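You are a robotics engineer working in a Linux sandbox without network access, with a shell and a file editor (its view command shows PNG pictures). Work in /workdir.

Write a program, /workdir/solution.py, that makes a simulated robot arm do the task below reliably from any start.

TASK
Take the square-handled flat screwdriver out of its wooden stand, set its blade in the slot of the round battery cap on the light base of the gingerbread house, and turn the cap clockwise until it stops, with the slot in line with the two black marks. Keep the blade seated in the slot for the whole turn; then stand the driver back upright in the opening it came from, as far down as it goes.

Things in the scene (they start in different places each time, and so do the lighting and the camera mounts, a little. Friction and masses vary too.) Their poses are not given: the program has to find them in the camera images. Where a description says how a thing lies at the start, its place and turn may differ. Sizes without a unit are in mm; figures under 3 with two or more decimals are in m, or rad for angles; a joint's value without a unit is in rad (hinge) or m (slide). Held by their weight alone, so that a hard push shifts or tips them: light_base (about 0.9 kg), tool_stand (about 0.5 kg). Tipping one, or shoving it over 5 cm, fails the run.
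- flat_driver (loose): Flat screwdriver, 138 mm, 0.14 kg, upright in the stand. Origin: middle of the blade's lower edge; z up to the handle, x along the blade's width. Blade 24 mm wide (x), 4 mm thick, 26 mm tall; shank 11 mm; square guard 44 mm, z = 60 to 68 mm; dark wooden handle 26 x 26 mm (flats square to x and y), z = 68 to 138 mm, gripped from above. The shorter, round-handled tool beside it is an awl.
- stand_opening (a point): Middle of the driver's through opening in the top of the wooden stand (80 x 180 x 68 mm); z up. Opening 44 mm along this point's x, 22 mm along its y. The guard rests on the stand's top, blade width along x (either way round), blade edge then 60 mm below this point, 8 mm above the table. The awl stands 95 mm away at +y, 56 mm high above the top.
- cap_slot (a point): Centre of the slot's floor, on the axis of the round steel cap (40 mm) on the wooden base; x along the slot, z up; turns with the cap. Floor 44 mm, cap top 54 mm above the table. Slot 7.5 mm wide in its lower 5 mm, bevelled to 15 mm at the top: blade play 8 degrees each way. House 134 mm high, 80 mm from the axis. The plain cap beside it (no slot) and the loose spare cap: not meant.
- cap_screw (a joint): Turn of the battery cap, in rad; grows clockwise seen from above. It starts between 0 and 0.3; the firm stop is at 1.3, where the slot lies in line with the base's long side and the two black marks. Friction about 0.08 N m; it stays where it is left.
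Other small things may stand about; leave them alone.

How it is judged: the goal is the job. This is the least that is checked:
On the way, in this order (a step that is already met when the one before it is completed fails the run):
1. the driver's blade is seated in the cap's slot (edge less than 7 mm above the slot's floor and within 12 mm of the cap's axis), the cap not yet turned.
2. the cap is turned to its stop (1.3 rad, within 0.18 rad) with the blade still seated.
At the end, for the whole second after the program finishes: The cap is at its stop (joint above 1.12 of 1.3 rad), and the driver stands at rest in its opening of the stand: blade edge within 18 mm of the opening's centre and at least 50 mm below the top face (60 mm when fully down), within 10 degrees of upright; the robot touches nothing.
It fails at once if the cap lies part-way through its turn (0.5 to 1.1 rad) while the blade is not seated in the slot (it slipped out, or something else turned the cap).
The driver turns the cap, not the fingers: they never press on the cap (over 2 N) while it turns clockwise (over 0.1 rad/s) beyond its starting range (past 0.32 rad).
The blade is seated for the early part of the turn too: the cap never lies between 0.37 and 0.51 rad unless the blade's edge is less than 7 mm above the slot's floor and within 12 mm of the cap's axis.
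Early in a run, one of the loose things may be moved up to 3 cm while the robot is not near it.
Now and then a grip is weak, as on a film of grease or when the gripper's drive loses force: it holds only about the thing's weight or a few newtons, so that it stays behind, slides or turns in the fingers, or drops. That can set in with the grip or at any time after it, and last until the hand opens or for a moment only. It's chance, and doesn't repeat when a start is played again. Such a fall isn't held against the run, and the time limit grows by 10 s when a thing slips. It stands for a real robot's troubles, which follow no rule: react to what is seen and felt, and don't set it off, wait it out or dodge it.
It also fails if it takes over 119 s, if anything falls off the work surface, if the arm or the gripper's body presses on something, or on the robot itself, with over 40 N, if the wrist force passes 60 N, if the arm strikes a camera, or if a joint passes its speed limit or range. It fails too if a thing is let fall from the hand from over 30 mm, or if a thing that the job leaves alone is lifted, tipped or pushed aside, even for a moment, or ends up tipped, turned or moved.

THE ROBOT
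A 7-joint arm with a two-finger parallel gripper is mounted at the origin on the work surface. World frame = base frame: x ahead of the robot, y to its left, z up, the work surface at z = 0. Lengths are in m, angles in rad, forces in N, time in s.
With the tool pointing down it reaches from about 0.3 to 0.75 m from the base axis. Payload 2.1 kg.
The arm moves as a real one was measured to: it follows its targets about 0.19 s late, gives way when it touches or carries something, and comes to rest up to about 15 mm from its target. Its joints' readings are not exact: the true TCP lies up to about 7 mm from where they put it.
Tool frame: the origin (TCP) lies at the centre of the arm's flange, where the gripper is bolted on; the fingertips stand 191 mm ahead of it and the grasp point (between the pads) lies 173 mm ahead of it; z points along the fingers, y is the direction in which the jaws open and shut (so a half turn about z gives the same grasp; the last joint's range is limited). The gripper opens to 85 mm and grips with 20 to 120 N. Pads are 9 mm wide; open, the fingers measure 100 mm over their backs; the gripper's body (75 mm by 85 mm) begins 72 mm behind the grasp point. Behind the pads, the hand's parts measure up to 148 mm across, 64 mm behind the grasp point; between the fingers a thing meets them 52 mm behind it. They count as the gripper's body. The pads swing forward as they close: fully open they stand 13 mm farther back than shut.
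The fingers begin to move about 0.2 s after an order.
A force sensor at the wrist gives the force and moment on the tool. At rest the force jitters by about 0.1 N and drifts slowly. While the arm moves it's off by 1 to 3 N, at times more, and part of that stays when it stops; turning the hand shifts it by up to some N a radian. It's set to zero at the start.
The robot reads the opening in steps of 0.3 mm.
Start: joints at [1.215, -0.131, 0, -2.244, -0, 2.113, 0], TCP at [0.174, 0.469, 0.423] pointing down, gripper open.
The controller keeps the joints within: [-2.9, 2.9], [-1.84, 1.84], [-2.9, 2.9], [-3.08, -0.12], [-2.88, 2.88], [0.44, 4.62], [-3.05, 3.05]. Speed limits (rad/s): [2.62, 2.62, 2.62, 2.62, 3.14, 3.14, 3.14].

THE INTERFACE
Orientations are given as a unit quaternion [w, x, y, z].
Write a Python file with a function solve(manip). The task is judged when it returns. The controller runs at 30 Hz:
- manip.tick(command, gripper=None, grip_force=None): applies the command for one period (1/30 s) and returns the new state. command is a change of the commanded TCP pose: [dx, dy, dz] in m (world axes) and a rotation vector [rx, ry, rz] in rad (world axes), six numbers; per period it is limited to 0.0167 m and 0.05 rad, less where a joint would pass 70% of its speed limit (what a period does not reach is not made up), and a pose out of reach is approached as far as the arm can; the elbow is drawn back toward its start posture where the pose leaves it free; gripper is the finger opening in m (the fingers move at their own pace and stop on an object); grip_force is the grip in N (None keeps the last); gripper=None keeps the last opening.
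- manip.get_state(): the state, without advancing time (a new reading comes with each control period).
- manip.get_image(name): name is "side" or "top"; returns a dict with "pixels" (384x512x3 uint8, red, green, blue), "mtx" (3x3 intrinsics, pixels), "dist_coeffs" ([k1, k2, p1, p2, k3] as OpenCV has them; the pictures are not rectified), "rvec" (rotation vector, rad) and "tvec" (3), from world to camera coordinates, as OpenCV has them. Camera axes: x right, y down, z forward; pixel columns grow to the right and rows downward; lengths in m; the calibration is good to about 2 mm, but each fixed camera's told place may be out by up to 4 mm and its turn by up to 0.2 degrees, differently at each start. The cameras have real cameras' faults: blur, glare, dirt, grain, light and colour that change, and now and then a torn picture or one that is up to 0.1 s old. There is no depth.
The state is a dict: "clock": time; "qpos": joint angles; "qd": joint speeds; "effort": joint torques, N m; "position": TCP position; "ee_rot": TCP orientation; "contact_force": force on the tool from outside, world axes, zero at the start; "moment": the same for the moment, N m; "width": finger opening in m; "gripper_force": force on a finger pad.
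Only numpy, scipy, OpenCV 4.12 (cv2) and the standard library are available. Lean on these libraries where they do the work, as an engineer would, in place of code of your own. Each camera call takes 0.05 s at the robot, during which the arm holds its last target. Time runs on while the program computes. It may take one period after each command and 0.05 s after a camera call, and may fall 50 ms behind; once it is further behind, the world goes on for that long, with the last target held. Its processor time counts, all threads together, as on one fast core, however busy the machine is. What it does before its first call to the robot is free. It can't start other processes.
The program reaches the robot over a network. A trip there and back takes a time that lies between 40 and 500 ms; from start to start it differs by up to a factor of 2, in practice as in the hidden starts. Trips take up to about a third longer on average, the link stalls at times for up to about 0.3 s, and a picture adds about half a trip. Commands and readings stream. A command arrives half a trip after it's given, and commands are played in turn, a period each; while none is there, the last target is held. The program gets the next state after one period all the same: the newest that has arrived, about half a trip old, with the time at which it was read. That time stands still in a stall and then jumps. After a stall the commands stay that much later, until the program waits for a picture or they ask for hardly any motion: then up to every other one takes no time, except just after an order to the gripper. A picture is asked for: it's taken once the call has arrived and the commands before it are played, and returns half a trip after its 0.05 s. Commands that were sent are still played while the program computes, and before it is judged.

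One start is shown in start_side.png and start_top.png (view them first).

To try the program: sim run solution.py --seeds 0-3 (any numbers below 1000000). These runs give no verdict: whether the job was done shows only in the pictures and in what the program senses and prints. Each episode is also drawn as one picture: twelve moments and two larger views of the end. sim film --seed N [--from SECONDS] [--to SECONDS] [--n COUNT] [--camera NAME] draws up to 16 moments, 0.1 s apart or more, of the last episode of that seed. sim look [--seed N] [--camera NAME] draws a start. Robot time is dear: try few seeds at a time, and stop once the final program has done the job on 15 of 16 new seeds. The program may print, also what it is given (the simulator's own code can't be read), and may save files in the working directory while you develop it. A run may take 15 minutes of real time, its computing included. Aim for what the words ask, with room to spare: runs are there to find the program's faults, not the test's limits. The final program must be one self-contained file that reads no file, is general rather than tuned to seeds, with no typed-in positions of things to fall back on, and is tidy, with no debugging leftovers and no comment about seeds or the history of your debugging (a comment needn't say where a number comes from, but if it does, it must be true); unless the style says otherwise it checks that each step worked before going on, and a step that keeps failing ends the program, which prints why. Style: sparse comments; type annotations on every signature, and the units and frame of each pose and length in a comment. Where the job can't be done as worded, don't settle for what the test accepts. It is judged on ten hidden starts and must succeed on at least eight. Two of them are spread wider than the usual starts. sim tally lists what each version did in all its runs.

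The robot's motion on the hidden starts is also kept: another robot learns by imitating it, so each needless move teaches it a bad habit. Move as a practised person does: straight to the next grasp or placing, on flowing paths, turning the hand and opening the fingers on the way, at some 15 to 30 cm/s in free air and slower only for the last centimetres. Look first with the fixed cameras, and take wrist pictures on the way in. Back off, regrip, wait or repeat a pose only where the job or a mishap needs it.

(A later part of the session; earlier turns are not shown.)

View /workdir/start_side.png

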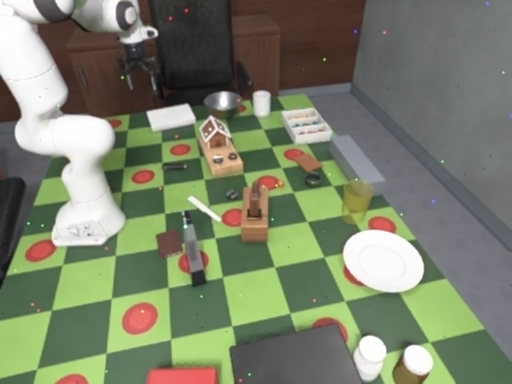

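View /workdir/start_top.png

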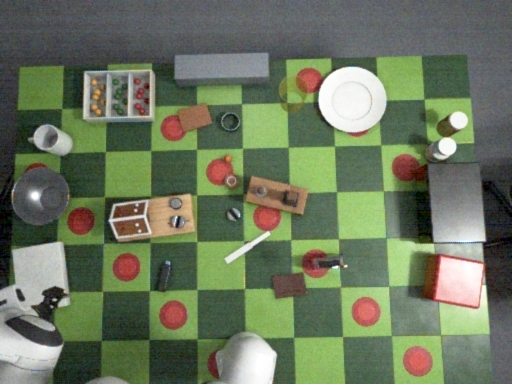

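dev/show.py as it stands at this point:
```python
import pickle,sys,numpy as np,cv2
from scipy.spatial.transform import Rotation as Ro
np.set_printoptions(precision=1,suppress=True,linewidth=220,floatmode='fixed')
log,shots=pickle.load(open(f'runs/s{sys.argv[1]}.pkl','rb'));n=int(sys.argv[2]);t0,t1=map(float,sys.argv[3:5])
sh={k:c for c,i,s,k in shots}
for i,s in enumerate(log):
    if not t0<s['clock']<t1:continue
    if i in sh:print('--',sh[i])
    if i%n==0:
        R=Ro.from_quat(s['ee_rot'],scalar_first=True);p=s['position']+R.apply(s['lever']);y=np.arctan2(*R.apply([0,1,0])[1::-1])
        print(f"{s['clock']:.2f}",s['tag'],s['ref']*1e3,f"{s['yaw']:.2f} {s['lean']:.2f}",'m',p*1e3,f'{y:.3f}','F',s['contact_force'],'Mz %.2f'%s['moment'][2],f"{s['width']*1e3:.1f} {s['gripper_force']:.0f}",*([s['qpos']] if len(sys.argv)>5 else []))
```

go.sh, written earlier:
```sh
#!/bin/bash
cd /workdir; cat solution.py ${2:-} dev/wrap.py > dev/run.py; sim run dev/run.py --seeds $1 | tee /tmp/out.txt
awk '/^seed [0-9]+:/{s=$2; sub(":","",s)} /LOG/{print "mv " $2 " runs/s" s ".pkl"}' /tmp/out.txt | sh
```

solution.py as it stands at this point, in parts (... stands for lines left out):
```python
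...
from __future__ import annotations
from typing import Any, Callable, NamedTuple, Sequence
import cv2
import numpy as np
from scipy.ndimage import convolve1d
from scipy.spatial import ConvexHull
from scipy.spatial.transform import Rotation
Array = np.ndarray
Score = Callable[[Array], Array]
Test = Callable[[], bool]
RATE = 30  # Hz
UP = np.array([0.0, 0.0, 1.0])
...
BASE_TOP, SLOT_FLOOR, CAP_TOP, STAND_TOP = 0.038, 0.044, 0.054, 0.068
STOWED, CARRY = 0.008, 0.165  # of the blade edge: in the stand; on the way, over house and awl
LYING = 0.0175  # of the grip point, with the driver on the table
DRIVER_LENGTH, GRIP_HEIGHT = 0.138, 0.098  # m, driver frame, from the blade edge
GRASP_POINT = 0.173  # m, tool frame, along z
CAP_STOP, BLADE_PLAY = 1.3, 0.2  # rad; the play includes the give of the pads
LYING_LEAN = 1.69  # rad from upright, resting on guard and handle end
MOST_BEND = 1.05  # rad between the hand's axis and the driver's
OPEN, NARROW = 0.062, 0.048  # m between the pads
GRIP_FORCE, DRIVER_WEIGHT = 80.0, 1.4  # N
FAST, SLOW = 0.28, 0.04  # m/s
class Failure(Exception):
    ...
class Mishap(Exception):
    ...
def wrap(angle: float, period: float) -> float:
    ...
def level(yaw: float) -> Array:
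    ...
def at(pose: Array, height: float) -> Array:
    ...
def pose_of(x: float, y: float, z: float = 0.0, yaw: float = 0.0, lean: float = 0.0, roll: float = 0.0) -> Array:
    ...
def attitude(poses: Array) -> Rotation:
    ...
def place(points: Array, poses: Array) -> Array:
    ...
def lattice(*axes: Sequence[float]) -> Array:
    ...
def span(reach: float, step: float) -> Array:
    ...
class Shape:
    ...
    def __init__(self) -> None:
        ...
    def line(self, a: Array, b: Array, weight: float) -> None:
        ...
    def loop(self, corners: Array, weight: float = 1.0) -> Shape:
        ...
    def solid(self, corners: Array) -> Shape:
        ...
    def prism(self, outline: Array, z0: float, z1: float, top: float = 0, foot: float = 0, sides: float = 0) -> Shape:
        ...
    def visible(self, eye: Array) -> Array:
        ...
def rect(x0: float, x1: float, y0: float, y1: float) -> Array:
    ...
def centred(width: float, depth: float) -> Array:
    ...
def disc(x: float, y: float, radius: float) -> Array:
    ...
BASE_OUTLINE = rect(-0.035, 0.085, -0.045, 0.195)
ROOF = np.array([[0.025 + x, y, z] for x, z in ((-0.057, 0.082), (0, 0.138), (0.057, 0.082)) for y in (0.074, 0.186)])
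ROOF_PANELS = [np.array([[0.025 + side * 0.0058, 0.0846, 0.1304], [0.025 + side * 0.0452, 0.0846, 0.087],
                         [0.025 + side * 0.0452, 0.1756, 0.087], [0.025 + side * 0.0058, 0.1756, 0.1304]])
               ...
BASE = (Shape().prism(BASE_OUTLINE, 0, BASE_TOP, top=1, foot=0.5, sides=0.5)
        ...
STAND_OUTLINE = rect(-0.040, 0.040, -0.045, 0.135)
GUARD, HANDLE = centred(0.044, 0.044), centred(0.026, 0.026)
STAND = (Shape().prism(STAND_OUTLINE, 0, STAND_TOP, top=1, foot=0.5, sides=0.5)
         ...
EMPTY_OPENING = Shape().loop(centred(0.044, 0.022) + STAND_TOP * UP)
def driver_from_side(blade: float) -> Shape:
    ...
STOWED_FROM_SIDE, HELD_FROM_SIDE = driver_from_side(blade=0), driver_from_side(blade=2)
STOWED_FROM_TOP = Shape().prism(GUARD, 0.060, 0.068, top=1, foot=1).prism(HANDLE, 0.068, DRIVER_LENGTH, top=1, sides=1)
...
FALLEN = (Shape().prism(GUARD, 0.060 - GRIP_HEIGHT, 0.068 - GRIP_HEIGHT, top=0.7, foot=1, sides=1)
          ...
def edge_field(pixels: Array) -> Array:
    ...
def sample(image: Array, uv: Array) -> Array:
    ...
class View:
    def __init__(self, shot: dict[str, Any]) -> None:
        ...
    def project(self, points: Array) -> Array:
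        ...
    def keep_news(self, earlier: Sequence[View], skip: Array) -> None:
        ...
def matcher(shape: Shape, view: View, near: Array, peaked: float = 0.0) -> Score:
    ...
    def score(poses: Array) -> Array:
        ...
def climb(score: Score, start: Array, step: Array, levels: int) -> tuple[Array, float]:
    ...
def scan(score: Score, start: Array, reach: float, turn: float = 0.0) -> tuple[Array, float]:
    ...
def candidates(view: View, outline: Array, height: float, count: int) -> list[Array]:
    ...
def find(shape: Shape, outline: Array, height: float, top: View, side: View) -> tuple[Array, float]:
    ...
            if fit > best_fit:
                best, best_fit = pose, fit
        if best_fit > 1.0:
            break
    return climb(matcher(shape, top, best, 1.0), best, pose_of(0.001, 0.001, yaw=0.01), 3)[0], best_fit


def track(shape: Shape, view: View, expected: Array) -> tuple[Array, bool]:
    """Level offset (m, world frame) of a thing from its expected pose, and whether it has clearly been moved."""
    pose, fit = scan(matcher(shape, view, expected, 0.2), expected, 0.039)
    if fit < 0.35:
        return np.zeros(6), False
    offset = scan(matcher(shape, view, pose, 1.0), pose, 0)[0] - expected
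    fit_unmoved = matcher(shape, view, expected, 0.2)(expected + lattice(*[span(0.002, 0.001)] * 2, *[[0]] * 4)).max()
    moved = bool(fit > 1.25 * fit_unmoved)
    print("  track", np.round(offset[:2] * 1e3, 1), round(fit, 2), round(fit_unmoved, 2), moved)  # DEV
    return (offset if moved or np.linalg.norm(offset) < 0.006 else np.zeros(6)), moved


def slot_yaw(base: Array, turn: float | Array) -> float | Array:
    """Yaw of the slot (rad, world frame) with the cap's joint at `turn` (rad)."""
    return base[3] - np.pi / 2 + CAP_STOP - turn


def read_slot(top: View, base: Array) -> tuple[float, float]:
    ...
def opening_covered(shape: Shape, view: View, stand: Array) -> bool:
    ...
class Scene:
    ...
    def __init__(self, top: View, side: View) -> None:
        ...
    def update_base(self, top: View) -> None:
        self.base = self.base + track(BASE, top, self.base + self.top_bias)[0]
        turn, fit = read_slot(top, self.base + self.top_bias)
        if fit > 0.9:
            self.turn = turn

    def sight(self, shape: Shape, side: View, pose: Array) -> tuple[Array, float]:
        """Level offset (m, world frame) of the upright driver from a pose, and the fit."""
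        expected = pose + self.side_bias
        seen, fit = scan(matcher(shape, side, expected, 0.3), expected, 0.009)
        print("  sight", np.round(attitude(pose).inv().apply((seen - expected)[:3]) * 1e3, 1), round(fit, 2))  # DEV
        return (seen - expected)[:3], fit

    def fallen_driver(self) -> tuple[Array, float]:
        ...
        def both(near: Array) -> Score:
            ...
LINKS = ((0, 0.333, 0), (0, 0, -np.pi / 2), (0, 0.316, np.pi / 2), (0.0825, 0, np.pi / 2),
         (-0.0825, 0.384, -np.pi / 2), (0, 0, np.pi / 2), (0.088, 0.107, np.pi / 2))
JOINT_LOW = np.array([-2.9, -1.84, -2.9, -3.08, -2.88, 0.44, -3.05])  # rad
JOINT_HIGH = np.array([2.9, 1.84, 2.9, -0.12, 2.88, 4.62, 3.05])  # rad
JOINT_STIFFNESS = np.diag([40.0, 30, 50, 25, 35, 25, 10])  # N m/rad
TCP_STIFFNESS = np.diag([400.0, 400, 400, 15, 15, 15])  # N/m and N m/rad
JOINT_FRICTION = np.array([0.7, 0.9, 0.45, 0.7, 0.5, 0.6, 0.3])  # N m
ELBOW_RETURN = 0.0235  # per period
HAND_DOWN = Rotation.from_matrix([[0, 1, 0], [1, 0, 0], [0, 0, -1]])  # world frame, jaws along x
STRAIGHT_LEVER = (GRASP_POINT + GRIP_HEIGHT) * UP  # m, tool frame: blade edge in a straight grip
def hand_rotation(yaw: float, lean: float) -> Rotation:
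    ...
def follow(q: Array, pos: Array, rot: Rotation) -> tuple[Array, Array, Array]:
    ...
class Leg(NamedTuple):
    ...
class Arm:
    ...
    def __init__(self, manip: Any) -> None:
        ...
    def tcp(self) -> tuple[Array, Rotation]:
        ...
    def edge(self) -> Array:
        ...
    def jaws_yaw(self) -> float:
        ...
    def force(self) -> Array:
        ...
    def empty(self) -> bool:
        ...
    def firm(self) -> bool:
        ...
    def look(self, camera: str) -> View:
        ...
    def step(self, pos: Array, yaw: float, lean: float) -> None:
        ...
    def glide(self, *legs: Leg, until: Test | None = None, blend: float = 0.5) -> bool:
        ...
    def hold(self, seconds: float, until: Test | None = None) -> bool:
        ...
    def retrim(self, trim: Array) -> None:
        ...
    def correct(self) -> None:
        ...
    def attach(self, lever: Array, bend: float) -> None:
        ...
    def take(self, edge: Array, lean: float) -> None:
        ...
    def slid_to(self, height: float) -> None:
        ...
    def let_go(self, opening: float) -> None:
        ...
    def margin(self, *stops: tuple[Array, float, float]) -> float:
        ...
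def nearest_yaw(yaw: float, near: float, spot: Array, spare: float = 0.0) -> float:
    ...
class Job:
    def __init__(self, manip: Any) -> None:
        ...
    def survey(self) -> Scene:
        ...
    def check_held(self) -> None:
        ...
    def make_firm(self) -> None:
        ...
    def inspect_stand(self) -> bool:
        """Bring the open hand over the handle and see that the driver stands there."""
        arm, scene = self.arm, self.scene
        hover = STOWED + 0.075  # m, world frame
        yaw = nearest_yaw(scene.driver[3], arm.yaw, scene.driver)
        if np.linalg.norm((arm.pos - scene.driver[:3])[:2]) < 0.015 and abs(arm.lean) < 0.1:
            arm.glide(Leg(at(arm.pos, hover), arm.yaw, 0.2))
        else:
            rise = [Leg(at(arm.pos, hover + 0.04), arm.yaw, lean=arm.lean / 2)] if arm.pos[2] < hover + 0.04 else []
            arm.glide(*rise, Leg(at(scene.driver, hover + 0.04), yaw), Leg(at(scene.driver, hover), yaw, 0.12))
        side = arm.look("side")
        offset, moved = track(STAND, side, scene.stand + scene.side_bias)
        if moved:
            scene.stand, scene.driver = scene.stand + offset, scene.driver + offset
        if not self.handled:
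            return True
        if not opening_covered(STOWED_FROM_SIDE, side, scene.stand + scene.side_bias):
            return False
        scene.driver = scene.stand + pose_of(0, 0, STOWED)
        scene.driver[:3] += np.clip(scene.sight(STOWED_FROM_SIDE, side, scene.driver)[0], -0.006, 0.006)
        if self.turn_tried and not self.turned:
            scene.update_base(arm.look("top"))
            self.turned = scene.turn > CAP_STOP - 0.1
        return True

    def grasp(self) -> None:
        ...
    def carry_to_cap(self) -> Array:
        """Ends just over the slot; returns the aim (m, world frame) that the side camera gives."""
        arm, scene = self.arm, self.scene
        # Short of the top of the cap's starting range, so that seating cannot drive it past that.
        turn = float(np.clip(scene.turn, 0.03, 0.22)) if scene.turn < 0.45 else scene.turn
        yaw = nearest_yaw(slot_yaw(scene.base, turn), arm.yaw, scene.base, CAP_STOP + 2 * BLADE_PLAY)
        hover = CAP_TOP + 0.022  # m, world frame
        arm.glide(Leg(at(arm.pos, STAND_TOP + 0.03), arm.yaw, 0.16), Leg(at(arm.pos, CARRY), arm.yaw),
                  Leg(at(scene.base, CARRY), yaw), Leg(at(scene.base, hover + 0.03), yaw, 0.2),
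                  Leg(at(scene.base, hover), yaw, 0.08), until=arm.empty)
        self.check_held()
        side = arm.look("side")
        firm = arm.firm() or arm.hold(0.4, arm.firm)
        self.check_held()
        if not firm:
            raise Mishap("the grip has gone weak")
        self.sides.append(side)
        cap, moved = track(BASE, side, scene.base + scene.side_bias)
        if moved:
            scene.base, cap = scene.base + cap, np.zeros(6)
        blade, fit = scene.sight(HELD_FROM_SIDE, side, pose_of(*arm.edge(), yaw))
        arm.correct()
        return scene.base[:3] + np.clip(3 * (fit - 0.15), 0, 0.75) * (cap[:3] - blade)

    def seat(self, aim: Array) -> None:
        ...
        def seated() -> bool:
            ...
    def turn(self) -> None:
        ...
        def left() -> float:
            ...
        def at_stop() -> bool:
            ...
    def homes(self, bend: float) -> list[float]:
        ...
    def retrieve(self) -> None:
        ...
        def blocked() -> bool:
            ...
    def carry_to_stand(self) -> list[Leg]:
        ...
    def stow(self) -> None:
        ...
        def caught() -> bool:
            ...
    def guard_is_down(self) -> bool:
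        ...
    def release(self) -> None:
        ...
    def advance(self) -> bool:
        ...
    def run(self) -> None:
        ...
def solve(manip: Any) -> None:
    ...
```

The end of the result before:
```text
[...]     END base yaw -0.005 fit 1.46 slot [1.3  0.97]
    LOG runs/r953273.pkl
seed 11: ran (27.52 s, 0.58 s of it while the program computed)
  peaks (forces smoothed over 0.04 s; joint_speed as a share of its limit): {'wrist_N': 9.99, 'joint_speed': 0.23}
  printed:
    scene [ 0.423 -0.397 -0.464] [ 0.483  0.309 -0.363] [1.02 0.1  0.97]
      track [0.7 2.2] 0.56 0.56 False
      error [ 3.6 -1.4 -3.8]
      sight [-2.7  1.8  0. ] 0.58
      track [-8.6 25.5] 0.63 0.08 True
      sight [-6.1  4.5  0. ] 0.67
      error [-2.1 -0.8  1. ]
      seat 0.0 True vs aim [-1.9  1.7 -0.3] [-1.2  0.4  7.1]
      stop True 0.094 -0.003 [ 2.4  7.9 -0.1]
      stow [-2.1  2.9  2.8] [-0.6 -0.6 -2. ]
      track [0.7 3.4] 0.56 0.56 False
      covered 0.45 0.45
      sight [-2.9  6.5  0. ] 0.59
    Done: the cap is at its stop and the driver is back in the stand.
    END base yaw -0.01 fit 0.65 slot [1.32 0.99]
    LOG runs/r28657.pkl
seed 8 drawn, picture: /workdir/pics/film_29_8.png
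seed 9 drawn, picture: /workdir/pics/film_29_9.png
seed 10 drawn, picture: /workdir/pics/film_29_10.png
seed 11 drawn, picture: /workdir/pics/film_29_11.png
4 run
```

```bash
cd /workdir; python - <<'E'
s=open('solution.py').read()
def rep(a,b):
    global s
    assert s.count(a)==1,a
    s=s.replace(a,b)
a=s.index("def track(");b=s.index("def slot_yaw")
s=s[:a]+'''class Sighting(NamedTuple):
    offset: Array  # m, world frame: level, to be added to the expected pose
    found: bool
    moved: bool


def track(shape: Shape, view: View, expected: Array) -> Sighting:
    """Look for a thing at its expected pose and a few cm around it."""
    score = matcher(shape, view, expected, 0.2)
    pose, fit = scan(score, expected, 0.039)
    fit_unmoved = score(expected + lattice(*[span(0.002, 0.001)] * 2, *[[0]] * 4)).max()
    offset = scan(matcher(shape, view, pose, 1.0), pose, 0)[0] - expected
    moved = bool(fit > 1.25 * fit_unmoved)
    print("  track", np.round(offset[:2] * 1e3, 1), round(fit, 2), round(fit_unmoved, 2), moved)  # DEV
    if fit < 0.35 or not (moved or np.linalg.norm(offset) < 0.006):
        return Sighting(np.zeros(6), False, False)
    return Sighting(offset, True, moved)


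'''+s[b:]
rep('''        self.base = self.base + track(BASE, top, self.base + self.top_bias)[0]
        turn, fit = read_slot(top, self.base + self.top_bias)
        if fit > 0.9:
''','''        offset, found, _ = track(BASE, top, self.base + self.top_bias)
        self.base = self.base + offset
        turn, fit = read_slot(top, self.base + self.top_bias)
        if found and fit > 0.9:
''')
rep("offset, moved = track(STAND","offset, _, moved = track(STAND")
rep("cap, moved = track(BASE","cap, _, moved = track(BASE")
rep("expected, 0.3), expected, 0.009)","expected, 0.3), expected, 0.012)")
open('solution.py','w').write(s)
E
cat > dev/inject.py <<'E'

# dev only: open the fingers once, to exercise the recovery
_step=Arm.step
_I={'left':None}
def _istep(self,pos,yaw,lean):
    import sys
    f=sys._getframe(1);job=None;names=[]
    while f:
        if type(f.f_locals.get('self')).__name__=='Job':job=f.f_locals['self'];names.append(f.f_code.co_name)
        f=f.f_back
    sc=job.scene;ds=np.linalg.norm((pos-sc.stand[:3])[:2]);db=np.linalg.norm((pos-sc.base[:3])[:2])
    if _I['left'] is None and job.driver_in=='hand' and WHEN(names[0],pos,ds,db):_I['left']=TICKS;print('INJECT',round(self.state['clock'],1))
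    keep=self.opening
    if _I['left']:_I['left']-=1;self.opening=WIDTH
    _step(self,pos,yaw,lean);self.opening=keep
Arm.step=_istep
E
mk(){ (echo; echo "WHEN=lambda n,p,ds,db:$2"; echo "TICKS,WIDTH=$3"; cat dev/inject.py) > dev/i_$1.py; }
mk out "n=='carry_to_cap' and ds>db" 12,.029
mk back "n=='stow' and ds<db" 12,.029
mk stay "n=='carry_to_cap'" 40,.029
mk slot "n=='stow' and p[2]>.046" 30,.029
mk slide "n=='carry_to_cap' and ds>db" 3,.0275
mk slideback "n=='stow' and ds<db" 3,.0275
dev/go.sh 14-15 dev/i_out.py | grep -v -E "track|LOG"
```

```text
seed 14: stopped at 119.01 s: out of time (119.01 s, 2.44 s of it while the program computed)
  peaks (forces smoothed over 0.04 s; joint_speed as a share of its limit): {'wrist_N': 15.69, 'joint_speed': 0.35}
  printed:
    scene [0.585 0.097 0.359] [ 0.501 -0.357  0.213] [1.22 0.22 0.97]
      error [-0.  -1.  -5.7]
      sight [-6.4 -2.7  0. ] 0.52
    INJECT 10.0
    Mishap at 11 s: the driver slipped out of the fingers.
    scene [0.607 0.092 0.364] [ 0.501 -0.358  0.213] [1.13 0.22 0.97]
      covered 0.3 0.84
      fallen [ 0.506 -0.359  0.058 -2.977  1.7    0.   ] 0.49
      plan [ 0.39 -4.55 -1.7   1.05 -1.36]
      error [ 1.4  0.4 -4.9]
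    Mishap at 25 s: the driver slipped out of the fingers.
    scene [0.607 0.092 0.363] [ 0.529 -0.363  0.278] [1.14 0.22 0.97]
      covered 0.28 0.84
      fallen [ 0.475 -0.282  0.061  1.735  1.74   0.   ] 0.8
      plan [ 0.35  0.16 -1.74  1.05 -1.29]
      error [ 2.  -0.5 -3.4]
    Mishap at 40 s: the driver slipped out of the fingers.
    scene [0.607 0.092 0.364] [ 0.541 -0.39   0.322] [1.15 0.22 0.97]
      covered 0.25 0.85
      fallen [ 0.484 -0.312  0.064  1.772  1.76   0.   ] 0.87
      plan [ 0.34  0.2  -1.76  1.05 -1.25]
      error [ 2.  -0.7 -3.3]
    Mishap at 53 s: the driver slipped out of the fingers.
    scene [0.607 0.092 0.363] [ 0.522 -0.33  -2.781] [1.11 0.22 0.96]
      covered 0.26 0.16
      error [ 0.6 -1.1 -5.4]
      sight [-10.7   2.    0. ] 0.29
      sight [-0.4 15.1  0. ] 0.21
      error [-1.1  3.8 -4.3]
      seat 0.0 False vs aim [ 0.1 -0.2  4.8] [-1.7  1.1 10.2]
      seat 0.004 False vs aim [0.8 2.6 4.7] [-1.1  0.7  9. ]
      seat 0.008 False vs aim [0.9 6.5 4.7] [-1.2  0.7  9. ]
      seat 0.012 False vs aim [ 0.8 10.5  4.7] [-1.   0.7  8.7]
      seat 0.016 False vs aim [ 1.  14.5  4.7] [-1.   0.5  8.9]
      seat 0.02 False vs aim [ 1.1 18.1  4.7] [-1.3  0.4  8.8]
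      seat 0.024 False vs aim [ 1.3 21.6  4.7] [-1.   0.2  9.1]
    Mishap at 88 s: the blade did not find the slot.
      stow [-2.4  3.4  2.4] [-0.6  0.3 -3.3]
      covered 0.23 0.23
      sight [ 8.4 -4.4  0. ] 0.31
      error [1.6 2.4 1. ]
      sight [-2.7 14.2  0. ] 0.34
      sight [-11.5   4.2   0. ] 0.17
      error [-2.8  1.5 -5.5]
      seat 0.0 False vs aim [0.5 0.4 4.6] [-2.1  1.4 11.7]
      seat 0.004 False vs aim [0.7 2.9 4.7] [-1.3  1.   9.1]
      seat 0.008 False vs aim [0.7 6.8 4.7] [-1.2  1.1  8.8]
      seat 0.012 False vs aim [ 0.8 10.8  4.6] [-1.3  1.2  8.5]
      seat 0.016 False vs aim [ 0.8 14.8  4.5] [-1.1  1.3  8.6]
      seat 0.02 False vs aim [ 1.  18.4  4.5] [-1.2  1.2  8.6]
seed 15: ran (86.65 s, 3.72 s of it while the program computed)
  peaks (forces smoothed over 0.04 s; joint_speed as a share of its limit): {'wrist_N': 21.53, 'joint_speed': 0.28}
  printed:
    scene [ 0.466 -0.372 -0.454] [ 0.494  0.149 -0.155] [1.16 0.28 0.98]
      error [ 3.3 -2.8 -3.9]
      sight [-4.1  2.1  0. ] 0.36
    INJECT 9.2
    Mishap at 11 s: the driver slipped out of the fingers.
    scene [ 0.485 -0.356 -0.454] [ 0.494  0.149 -0.157] [1.06 0.28 0.97]
      covered 0.32 0.83
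      fallen [ 0.462 -0.265  0.018 -1.675  1.68   1.571] 1.43
      plan [ 0.29 -3.25 -1.68  1.05 -0.16]
      error [ 1.9  1.9 -4.9]
    Mishap at 25 s: the driver slipped out of the fingers.
    scene [ 0.474 -0.34  -0.532] [ 0.494  0.148 -0.157] [1.07 0.28 0.96]
      covered 0.32 0.83
      fallen [ 0.455 -0.262  0.018 -1.877  1.69   1.571] 1.42
      plan [ 0.25 -3.45 -1.69  1.05 -0.16]
      error [ 1.5  2.1 -5.2]
    Mishap at 39 s: the driver slipped out of the fingers.
    scene [ 0.469 -0.324 -0.628] [ 0.494  0.148 -0.157] [1.06 0.28 0.97]
      covered 0.32 0.83
      fallen [ 0.445 -0.26   0.018 -2.143  1.67   0.   ] 1.0
      plan [ 0.25 -3.71 -1.67  1.05 -1.73]
      error [ 1.9  1.4 -4.4]
    Mishap at 54 s: the driver slipped out of the fingers.
    scene [ 0.475 -0.307 -0.739] [ 0.494  0.148 -0.157] [1.06 0.26 0.97]
      covered 0.31 0.83
      fallen [ 0.445 -0.257  0.019 -2.161  1.68   1.571] 1.42
      plan [ 0.22 -3.73 -1.68  1.05 -0.16]
      error [ 2.3  0.8 -4.1]
    Mishap at 68 s: the driver slipped out of the fingers.
    scene [ 0.48  -0.291 -0.856] [ 0.494  0.148 -0.157] [1.07 0.26 0.98]
      covered 0.32 0.83
      fallen [ 0.44  -0.251  0.018 -2.296  1.7    1.571] 1.41
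      plan [ 0.21 -3.87 -1.7   1.05 -0.16]
      error [ 2.4  0.4 -4.5]
    Mishap at 83 s: the driver slipped out of the fingers.
    Stopped: too many mishaps, the last being that the driver slipped out of the fingers.
    END base yaw -0.11 fit 0.27 slot [1.68 0.89]
seed 14 drawn, picture: /workdir/pics/film_31_14.png
seed 15 drawn, picture: /workdir/pics/film_31_15.png
2 run
```

```bash
cd /workdir; sim film --seed 15 --from 15 --to 25 --n 12; python dev/show.py 15 8 14 26 q
```

View /workdir/pics/film_31_14.png

```text
picture: /workdir/pics/part_1_15.png
14.28 retrieve [175.5 466.4 152.3] -0.36 -0.00 m [242.9 285.7 150.7] -0.483 F [0.2 0.6 0.8] Mz 0.01 62.0 0 [ 0.4 -0.6  0.4 -2.6  0.3  2.1 -0.4]
-- side
16.68 retrieve [171.1 471.9 156.3] -0.36 -0.00 m [171.0 476.4 153.8] -0.355 F [ 0.0 -0.1  0.2] Mz -0.00 62.0 0 [ 0.7 -0.1  0.5 -2.2  0.1  2.1 -0.1]
16.95 retrieve [180.0 450.1 154.9] -0.44 -0.02 m [171.0 476.4 153.8] -0.355 F [ 0.0 -0.1  0.2] Mz 0.00 62.0 0 [ 0.7 -0.1  0.5 -2.2  0.1  2.1 -0.1]
17.22 retrieve [206.3 385.8 150.7] -0.70 -0.08 m [171.2 476.3 154.0] -0.355 F [-0.1 -0.0  0.0] Mz -0.00 62.0 0 [ 0.7 -0.1  0.5 -2.2  0.1  2.1 -0.1]
17.46 retrieve [234.5 316.8 146.3] -0.98 -0.14 m [173.4 475.4 154.6] -0.373 F [-1.2  0.1  0.4] Mz 0.01 48.1 0 [ 0.7 -0.1  0.5 -2.2  0.1  2.1 -0.1]
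17.75 retrieve [262.7 247.8 141.8] -1.26 -0.20 m [195.5 428.0 149.1] -0.555 F [-0.3  0.2 -0.5] Mz -0.00 48.1 0 [ 0.7 -0.2  0.4 -2.3  0.1  2.1  0.0]
18.02 retrieve [290.8 178.8 137.4] -1.54 -0.26 m [229.5 354.6 146.3] -0.822 F [-0.5  0.1  2.3] Mz -0.01 48.1 0 [ 0.7 -0.3  0.3 -2.4  0.1  2.0  0.2]
18.18 retrieve [319.0 109.8 132.9] -1.82 -0.32 m [248.1 309.0 144.2] -0.996 F [ 0.4 -1.5 -2.0] Mz 0.00 48.1 0 [ 0.6 -0.3  0.2 -2.4  0.1  2.0  0.2]
18.55 retrieve [347.2  40.8 128.5] -2.09 -0.38 m [285.1 212.0 138.0] -1.381 F [-0.5 -0.7 -1.8] Mz -0.01 48.1 0 [ 0.5 -0.3  0.1 -2.5  0.1  1.9  0.3]
18.82 retrieve [375.4 -28.2 124.0] -2.37 -0.44 m [310.5 142.8 133.8] -1.660 F [ 0.4 -0.2  0.3] Mz -0.02 48.1 0 [ 0.4 -0.3 -0.1 -2.5  0.1  1.9  0.4]
19.08 retrieve [403.6 -97.2 119.5] -2.65 -0.50 m [336.0  70.7 129.1] -1.935 F [ 1.0 -0.2 -0.6] Mz -0.01 48.1 0 [ 0.3 -0.2 -0.2 -2.4  0.1  1.9  0.4]
19.34 retrieve [ 431.7 -166.2  115.1] -2.93 -0.56 m [360.4   4.8 125.7] -2.206 F [-0.1  0.9 -0.8] Mz -0.02 48.1 0 [ 0.1 -0.1 -0.3 -2.3  0.1  1.8  0.4]
19.61 retrieve [ 457.0 -228.0  106.9] -3.18 -0.61 m [386.0 -62.6 122.2] -2.486 F [ 0.6  0.0 -1.0] Mz -0.02 48.1 0 [-0.0 -0.0 -0.4 -2.2  0.2  1.8  0.4]
19.86 retrieve [ 463.9 -245.1   75.7] -3.25 -0.63 m [ 410.9 -125.7  118.6] -2.749 F [-2.3  0.7  0.2] Mz -0.01 48.1 0 [-0.1  0.1 -0.4 -2.0  0.3  1.7  0.5]
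20.13 retrieve [ 464.0 -245.1   35.8] -3.25 -0.63 m [ 439.0 -195.8  113.2] -3.034 F [0.3 0.0 0.3] Mz -0.03 48.1 0 [-0.3  0.3 -0.4 -1.9  0.5  1.7  0.5]
20.40 retrieve [ 464.0 -245.1    0.1] -3.25 -0.63 m [ 454.9 -245.3   95.5] 3.071 F [-0.0 -1.6 -0.4] Mz -0.00 48.1 0 [-0.5  0.4 -0.4 -1.8  0.6  1.7  0.6]
20.62 retrieve [ 464.0 -245.1   -9.6] -3.25 -0.63 m [ 460.3 -248.7   63.5] 3.046 F [ 0.7 -0.6  0.6] Mz -0.02 48.1 0 [-0.5  0.5 -0.3 -1.8  0.6  1.7  0.6]
20.93 retrieve [ 464.0 -245.1   -9.6] -3.25 -0.63 m [ 463.8 -245.2   17.3] 3.044 F [ 0.5 -0.5 -0.2] Mz -0.03 48.1 0 [-0.6  0.5 -0.3 -1.8  0.6  1.8  0.6]
21.16 retrieve [ 464.0 -245.1   -9.6] -3.25 -0.63 m [ 463.5 -244.4   -8.7] 3.041 F [-1.3 -1.8 -0.7] Mz -0.02 48.1 0 [-0.6  0.6 -0.2 -1.8  0.6  1.8  0.5]
21.48 retrieve [ 464.0 -245.1   -9.6] -3.25 -0.63 m [ 465.8 -243.3  -14.3] 3.038 F [-0.3 -0.6 -0.3] Mz -0.01 48.1 0 [-0.6  0.6 -0.2 -1.8  0.6  1.9  0.5]
21.68 retrieve [ 464.0 -245.1   -9.6] -3.25 -0.63 m [ 465.6 -243.3  -15.0] 3.039 F [-0.3 -0.8 -0.0] Mz -0.02 48.1 0 [-0.7  0.6 -0.1 -1.8  0.6  1.9  0.6]
22.01 retrieve [ 465.8 -242.5  -15.2] -3.25 -0.63 m [ 466.5 -243.5  -12.7] 3.038 F [ 0.0 -0.8 -0.0] Mz -0.02 48.1 0 [-0.7  0.6 -0.1 -1.8  0.6  1.9  0.6]
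22.27 retrieve [ 465.2 -236.1  -22.5] -3.25 -0.63 m [ 467.1 -243.9  -11.2] 3.038 F [-0.2 -1.0  0.2] Mz -0.03 48.1 0 [-0.7  0.6 -0.1 -1.8  0.5  1.9  0.6]
22.53 retrieve [ 465.6 -229.3  -31.4] -3.25 -0.63 m [ 467.4 -244.0  -11.1] 3.038 F [-0.1 -0.7  0.2] Mz -0.02 48.1 0 [-0.8  0.6 -0.0 -1.8  0.5  1.9  0.6]
22.82 retrieve [ 466.3 -223.1  -40.0] -3.25 -0.63 m [ 467.8 -241.9  -14.0] 3.037 F [ 0.2 -0.3  0.6] Mz -0.02 48.1 0 [-0.8  0.6 -0.0 -1.8  0.5  1.9  0.6]
23.07 retrieve [ 466.9 -216.8  -48.6] -3.25 -0.63 m [ 468.5 -234.6  -21.7] 3.036 F [-2.0 -2.5  8.3] Mz 0.11 48.1 5 [-0.8  0.6  0.0 -1.8  0.5  1.9  0.6]
23.34 retrieve [ 466.9 -216.8  -48.6] -3.25 -0.63 m [ 469.8 -233.4  -21.7] 3.031 F [-3.5 -3.3  9.1] Mz 0.32 48.1 5 [-0.8  0.6  0.0 -1.8  0.5  1.9  0.6]
23.61 retrieve [ 466.9 -216.8  -48.6] -3.25 -0.63 m [ 473.1 -229.5  -22.0] 3.030 F [-3.4 -4.2 14.5] Mz 0.35 48.1 7 [-0.8  0.6  0.1 -1.8  0.5  1.9  0.6]
23.86 retrieve [ 466.9 -216.8  -48.6] -3.25 -0.63 m [ 479.2 -228.2  -21.4] 3.029 F [ 3.0 -4.5 13.6] Mz -0.82 38.4 7 [-0.8  0.6  0.1 -1.8  0.5  2.0  0.6]
24.12 retrieve [ 466.9 -216.8  -48.6] -3.25 -0.63 m [ 488.3 -224.3  -19.7] 3.031 F [ 1.5 -2.1 15.0] Mz -0.32 0.3 8 [-0.8  0.6  0.1 -1.8  0.5  2.0  0.6]
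24.40 make_firm [ 466.9 -216.8  -48.6] -3.25 -0.63 m [ 488.3 -224.0  -19.5] 3.022 F [ 3.6 -2.9 12.6] Mz -0.83 0.0 7 [-0.9  0.6  0.1 -1.8  0.5  2.0  0.6]
24.68 make_firm [ 466.9 -216.8  -48.6] -3.25 -0.63 m [ 488.3 -224.0  -19.5] 3.019 F [ 3.9 -3.1 12.2] Mz -0.83 0.0 7 [-0.9  0.6  0.1 -1.8  0.5  2.0  0.6]
24.89 retrieve [ 466.9 -216.8  -43.5] -3.25 -0.63 m [ 488.3 -224.0  -19.5] 3.018 F [ 3.9 -3.0 12.0] Mz -0.84 0.0 7 [-0.9  0.6  0.1 -1.8  0.5  2.0  0.6]
25.20 retrieve [ 466.9 -216.8    7.6] -3.25 -0.63 m [ 488.3 -224.1  -19.5] 3.018 F [ 4.0 -3.1 12.0] Mz -0.85 0.0 6 [-0.9  0.6  0.1 -1.9  0.5  2.0  0.6]
25.48 retrieve [ 466.4 -215.6   80.7] -3.24 -0.63 m [ 487.6 -224.1  -19.7] 3.019 F [-2.6 -2.1 17.9] Mz 0.55 2.5 9 [-0.9  0.6  0.1 -1.9  0.5  2.0  0.6]
25.73 retrieve [ 451.9 -181.7  120.1] -3.10 -0.60 m [ 469.7 -221.1  -18.3] 3.032 F [-0.7 -1.1 -2.0] Mz 0.02 40.9 0 [-0.9  0.5  0.1 -1.9  0.5  2.0  0.6]
25.96 retrieve [ 423.3 -114.5  124.8] -2.81 -0.54 m [ 469.1 -215.4   19.1] 3.037 F [ 0.3 -0.6 -2.4] Mz -0.01 62.0 0 [-0.9  0.5  0.2 -1.9  0.5  1.9  0.7]
```

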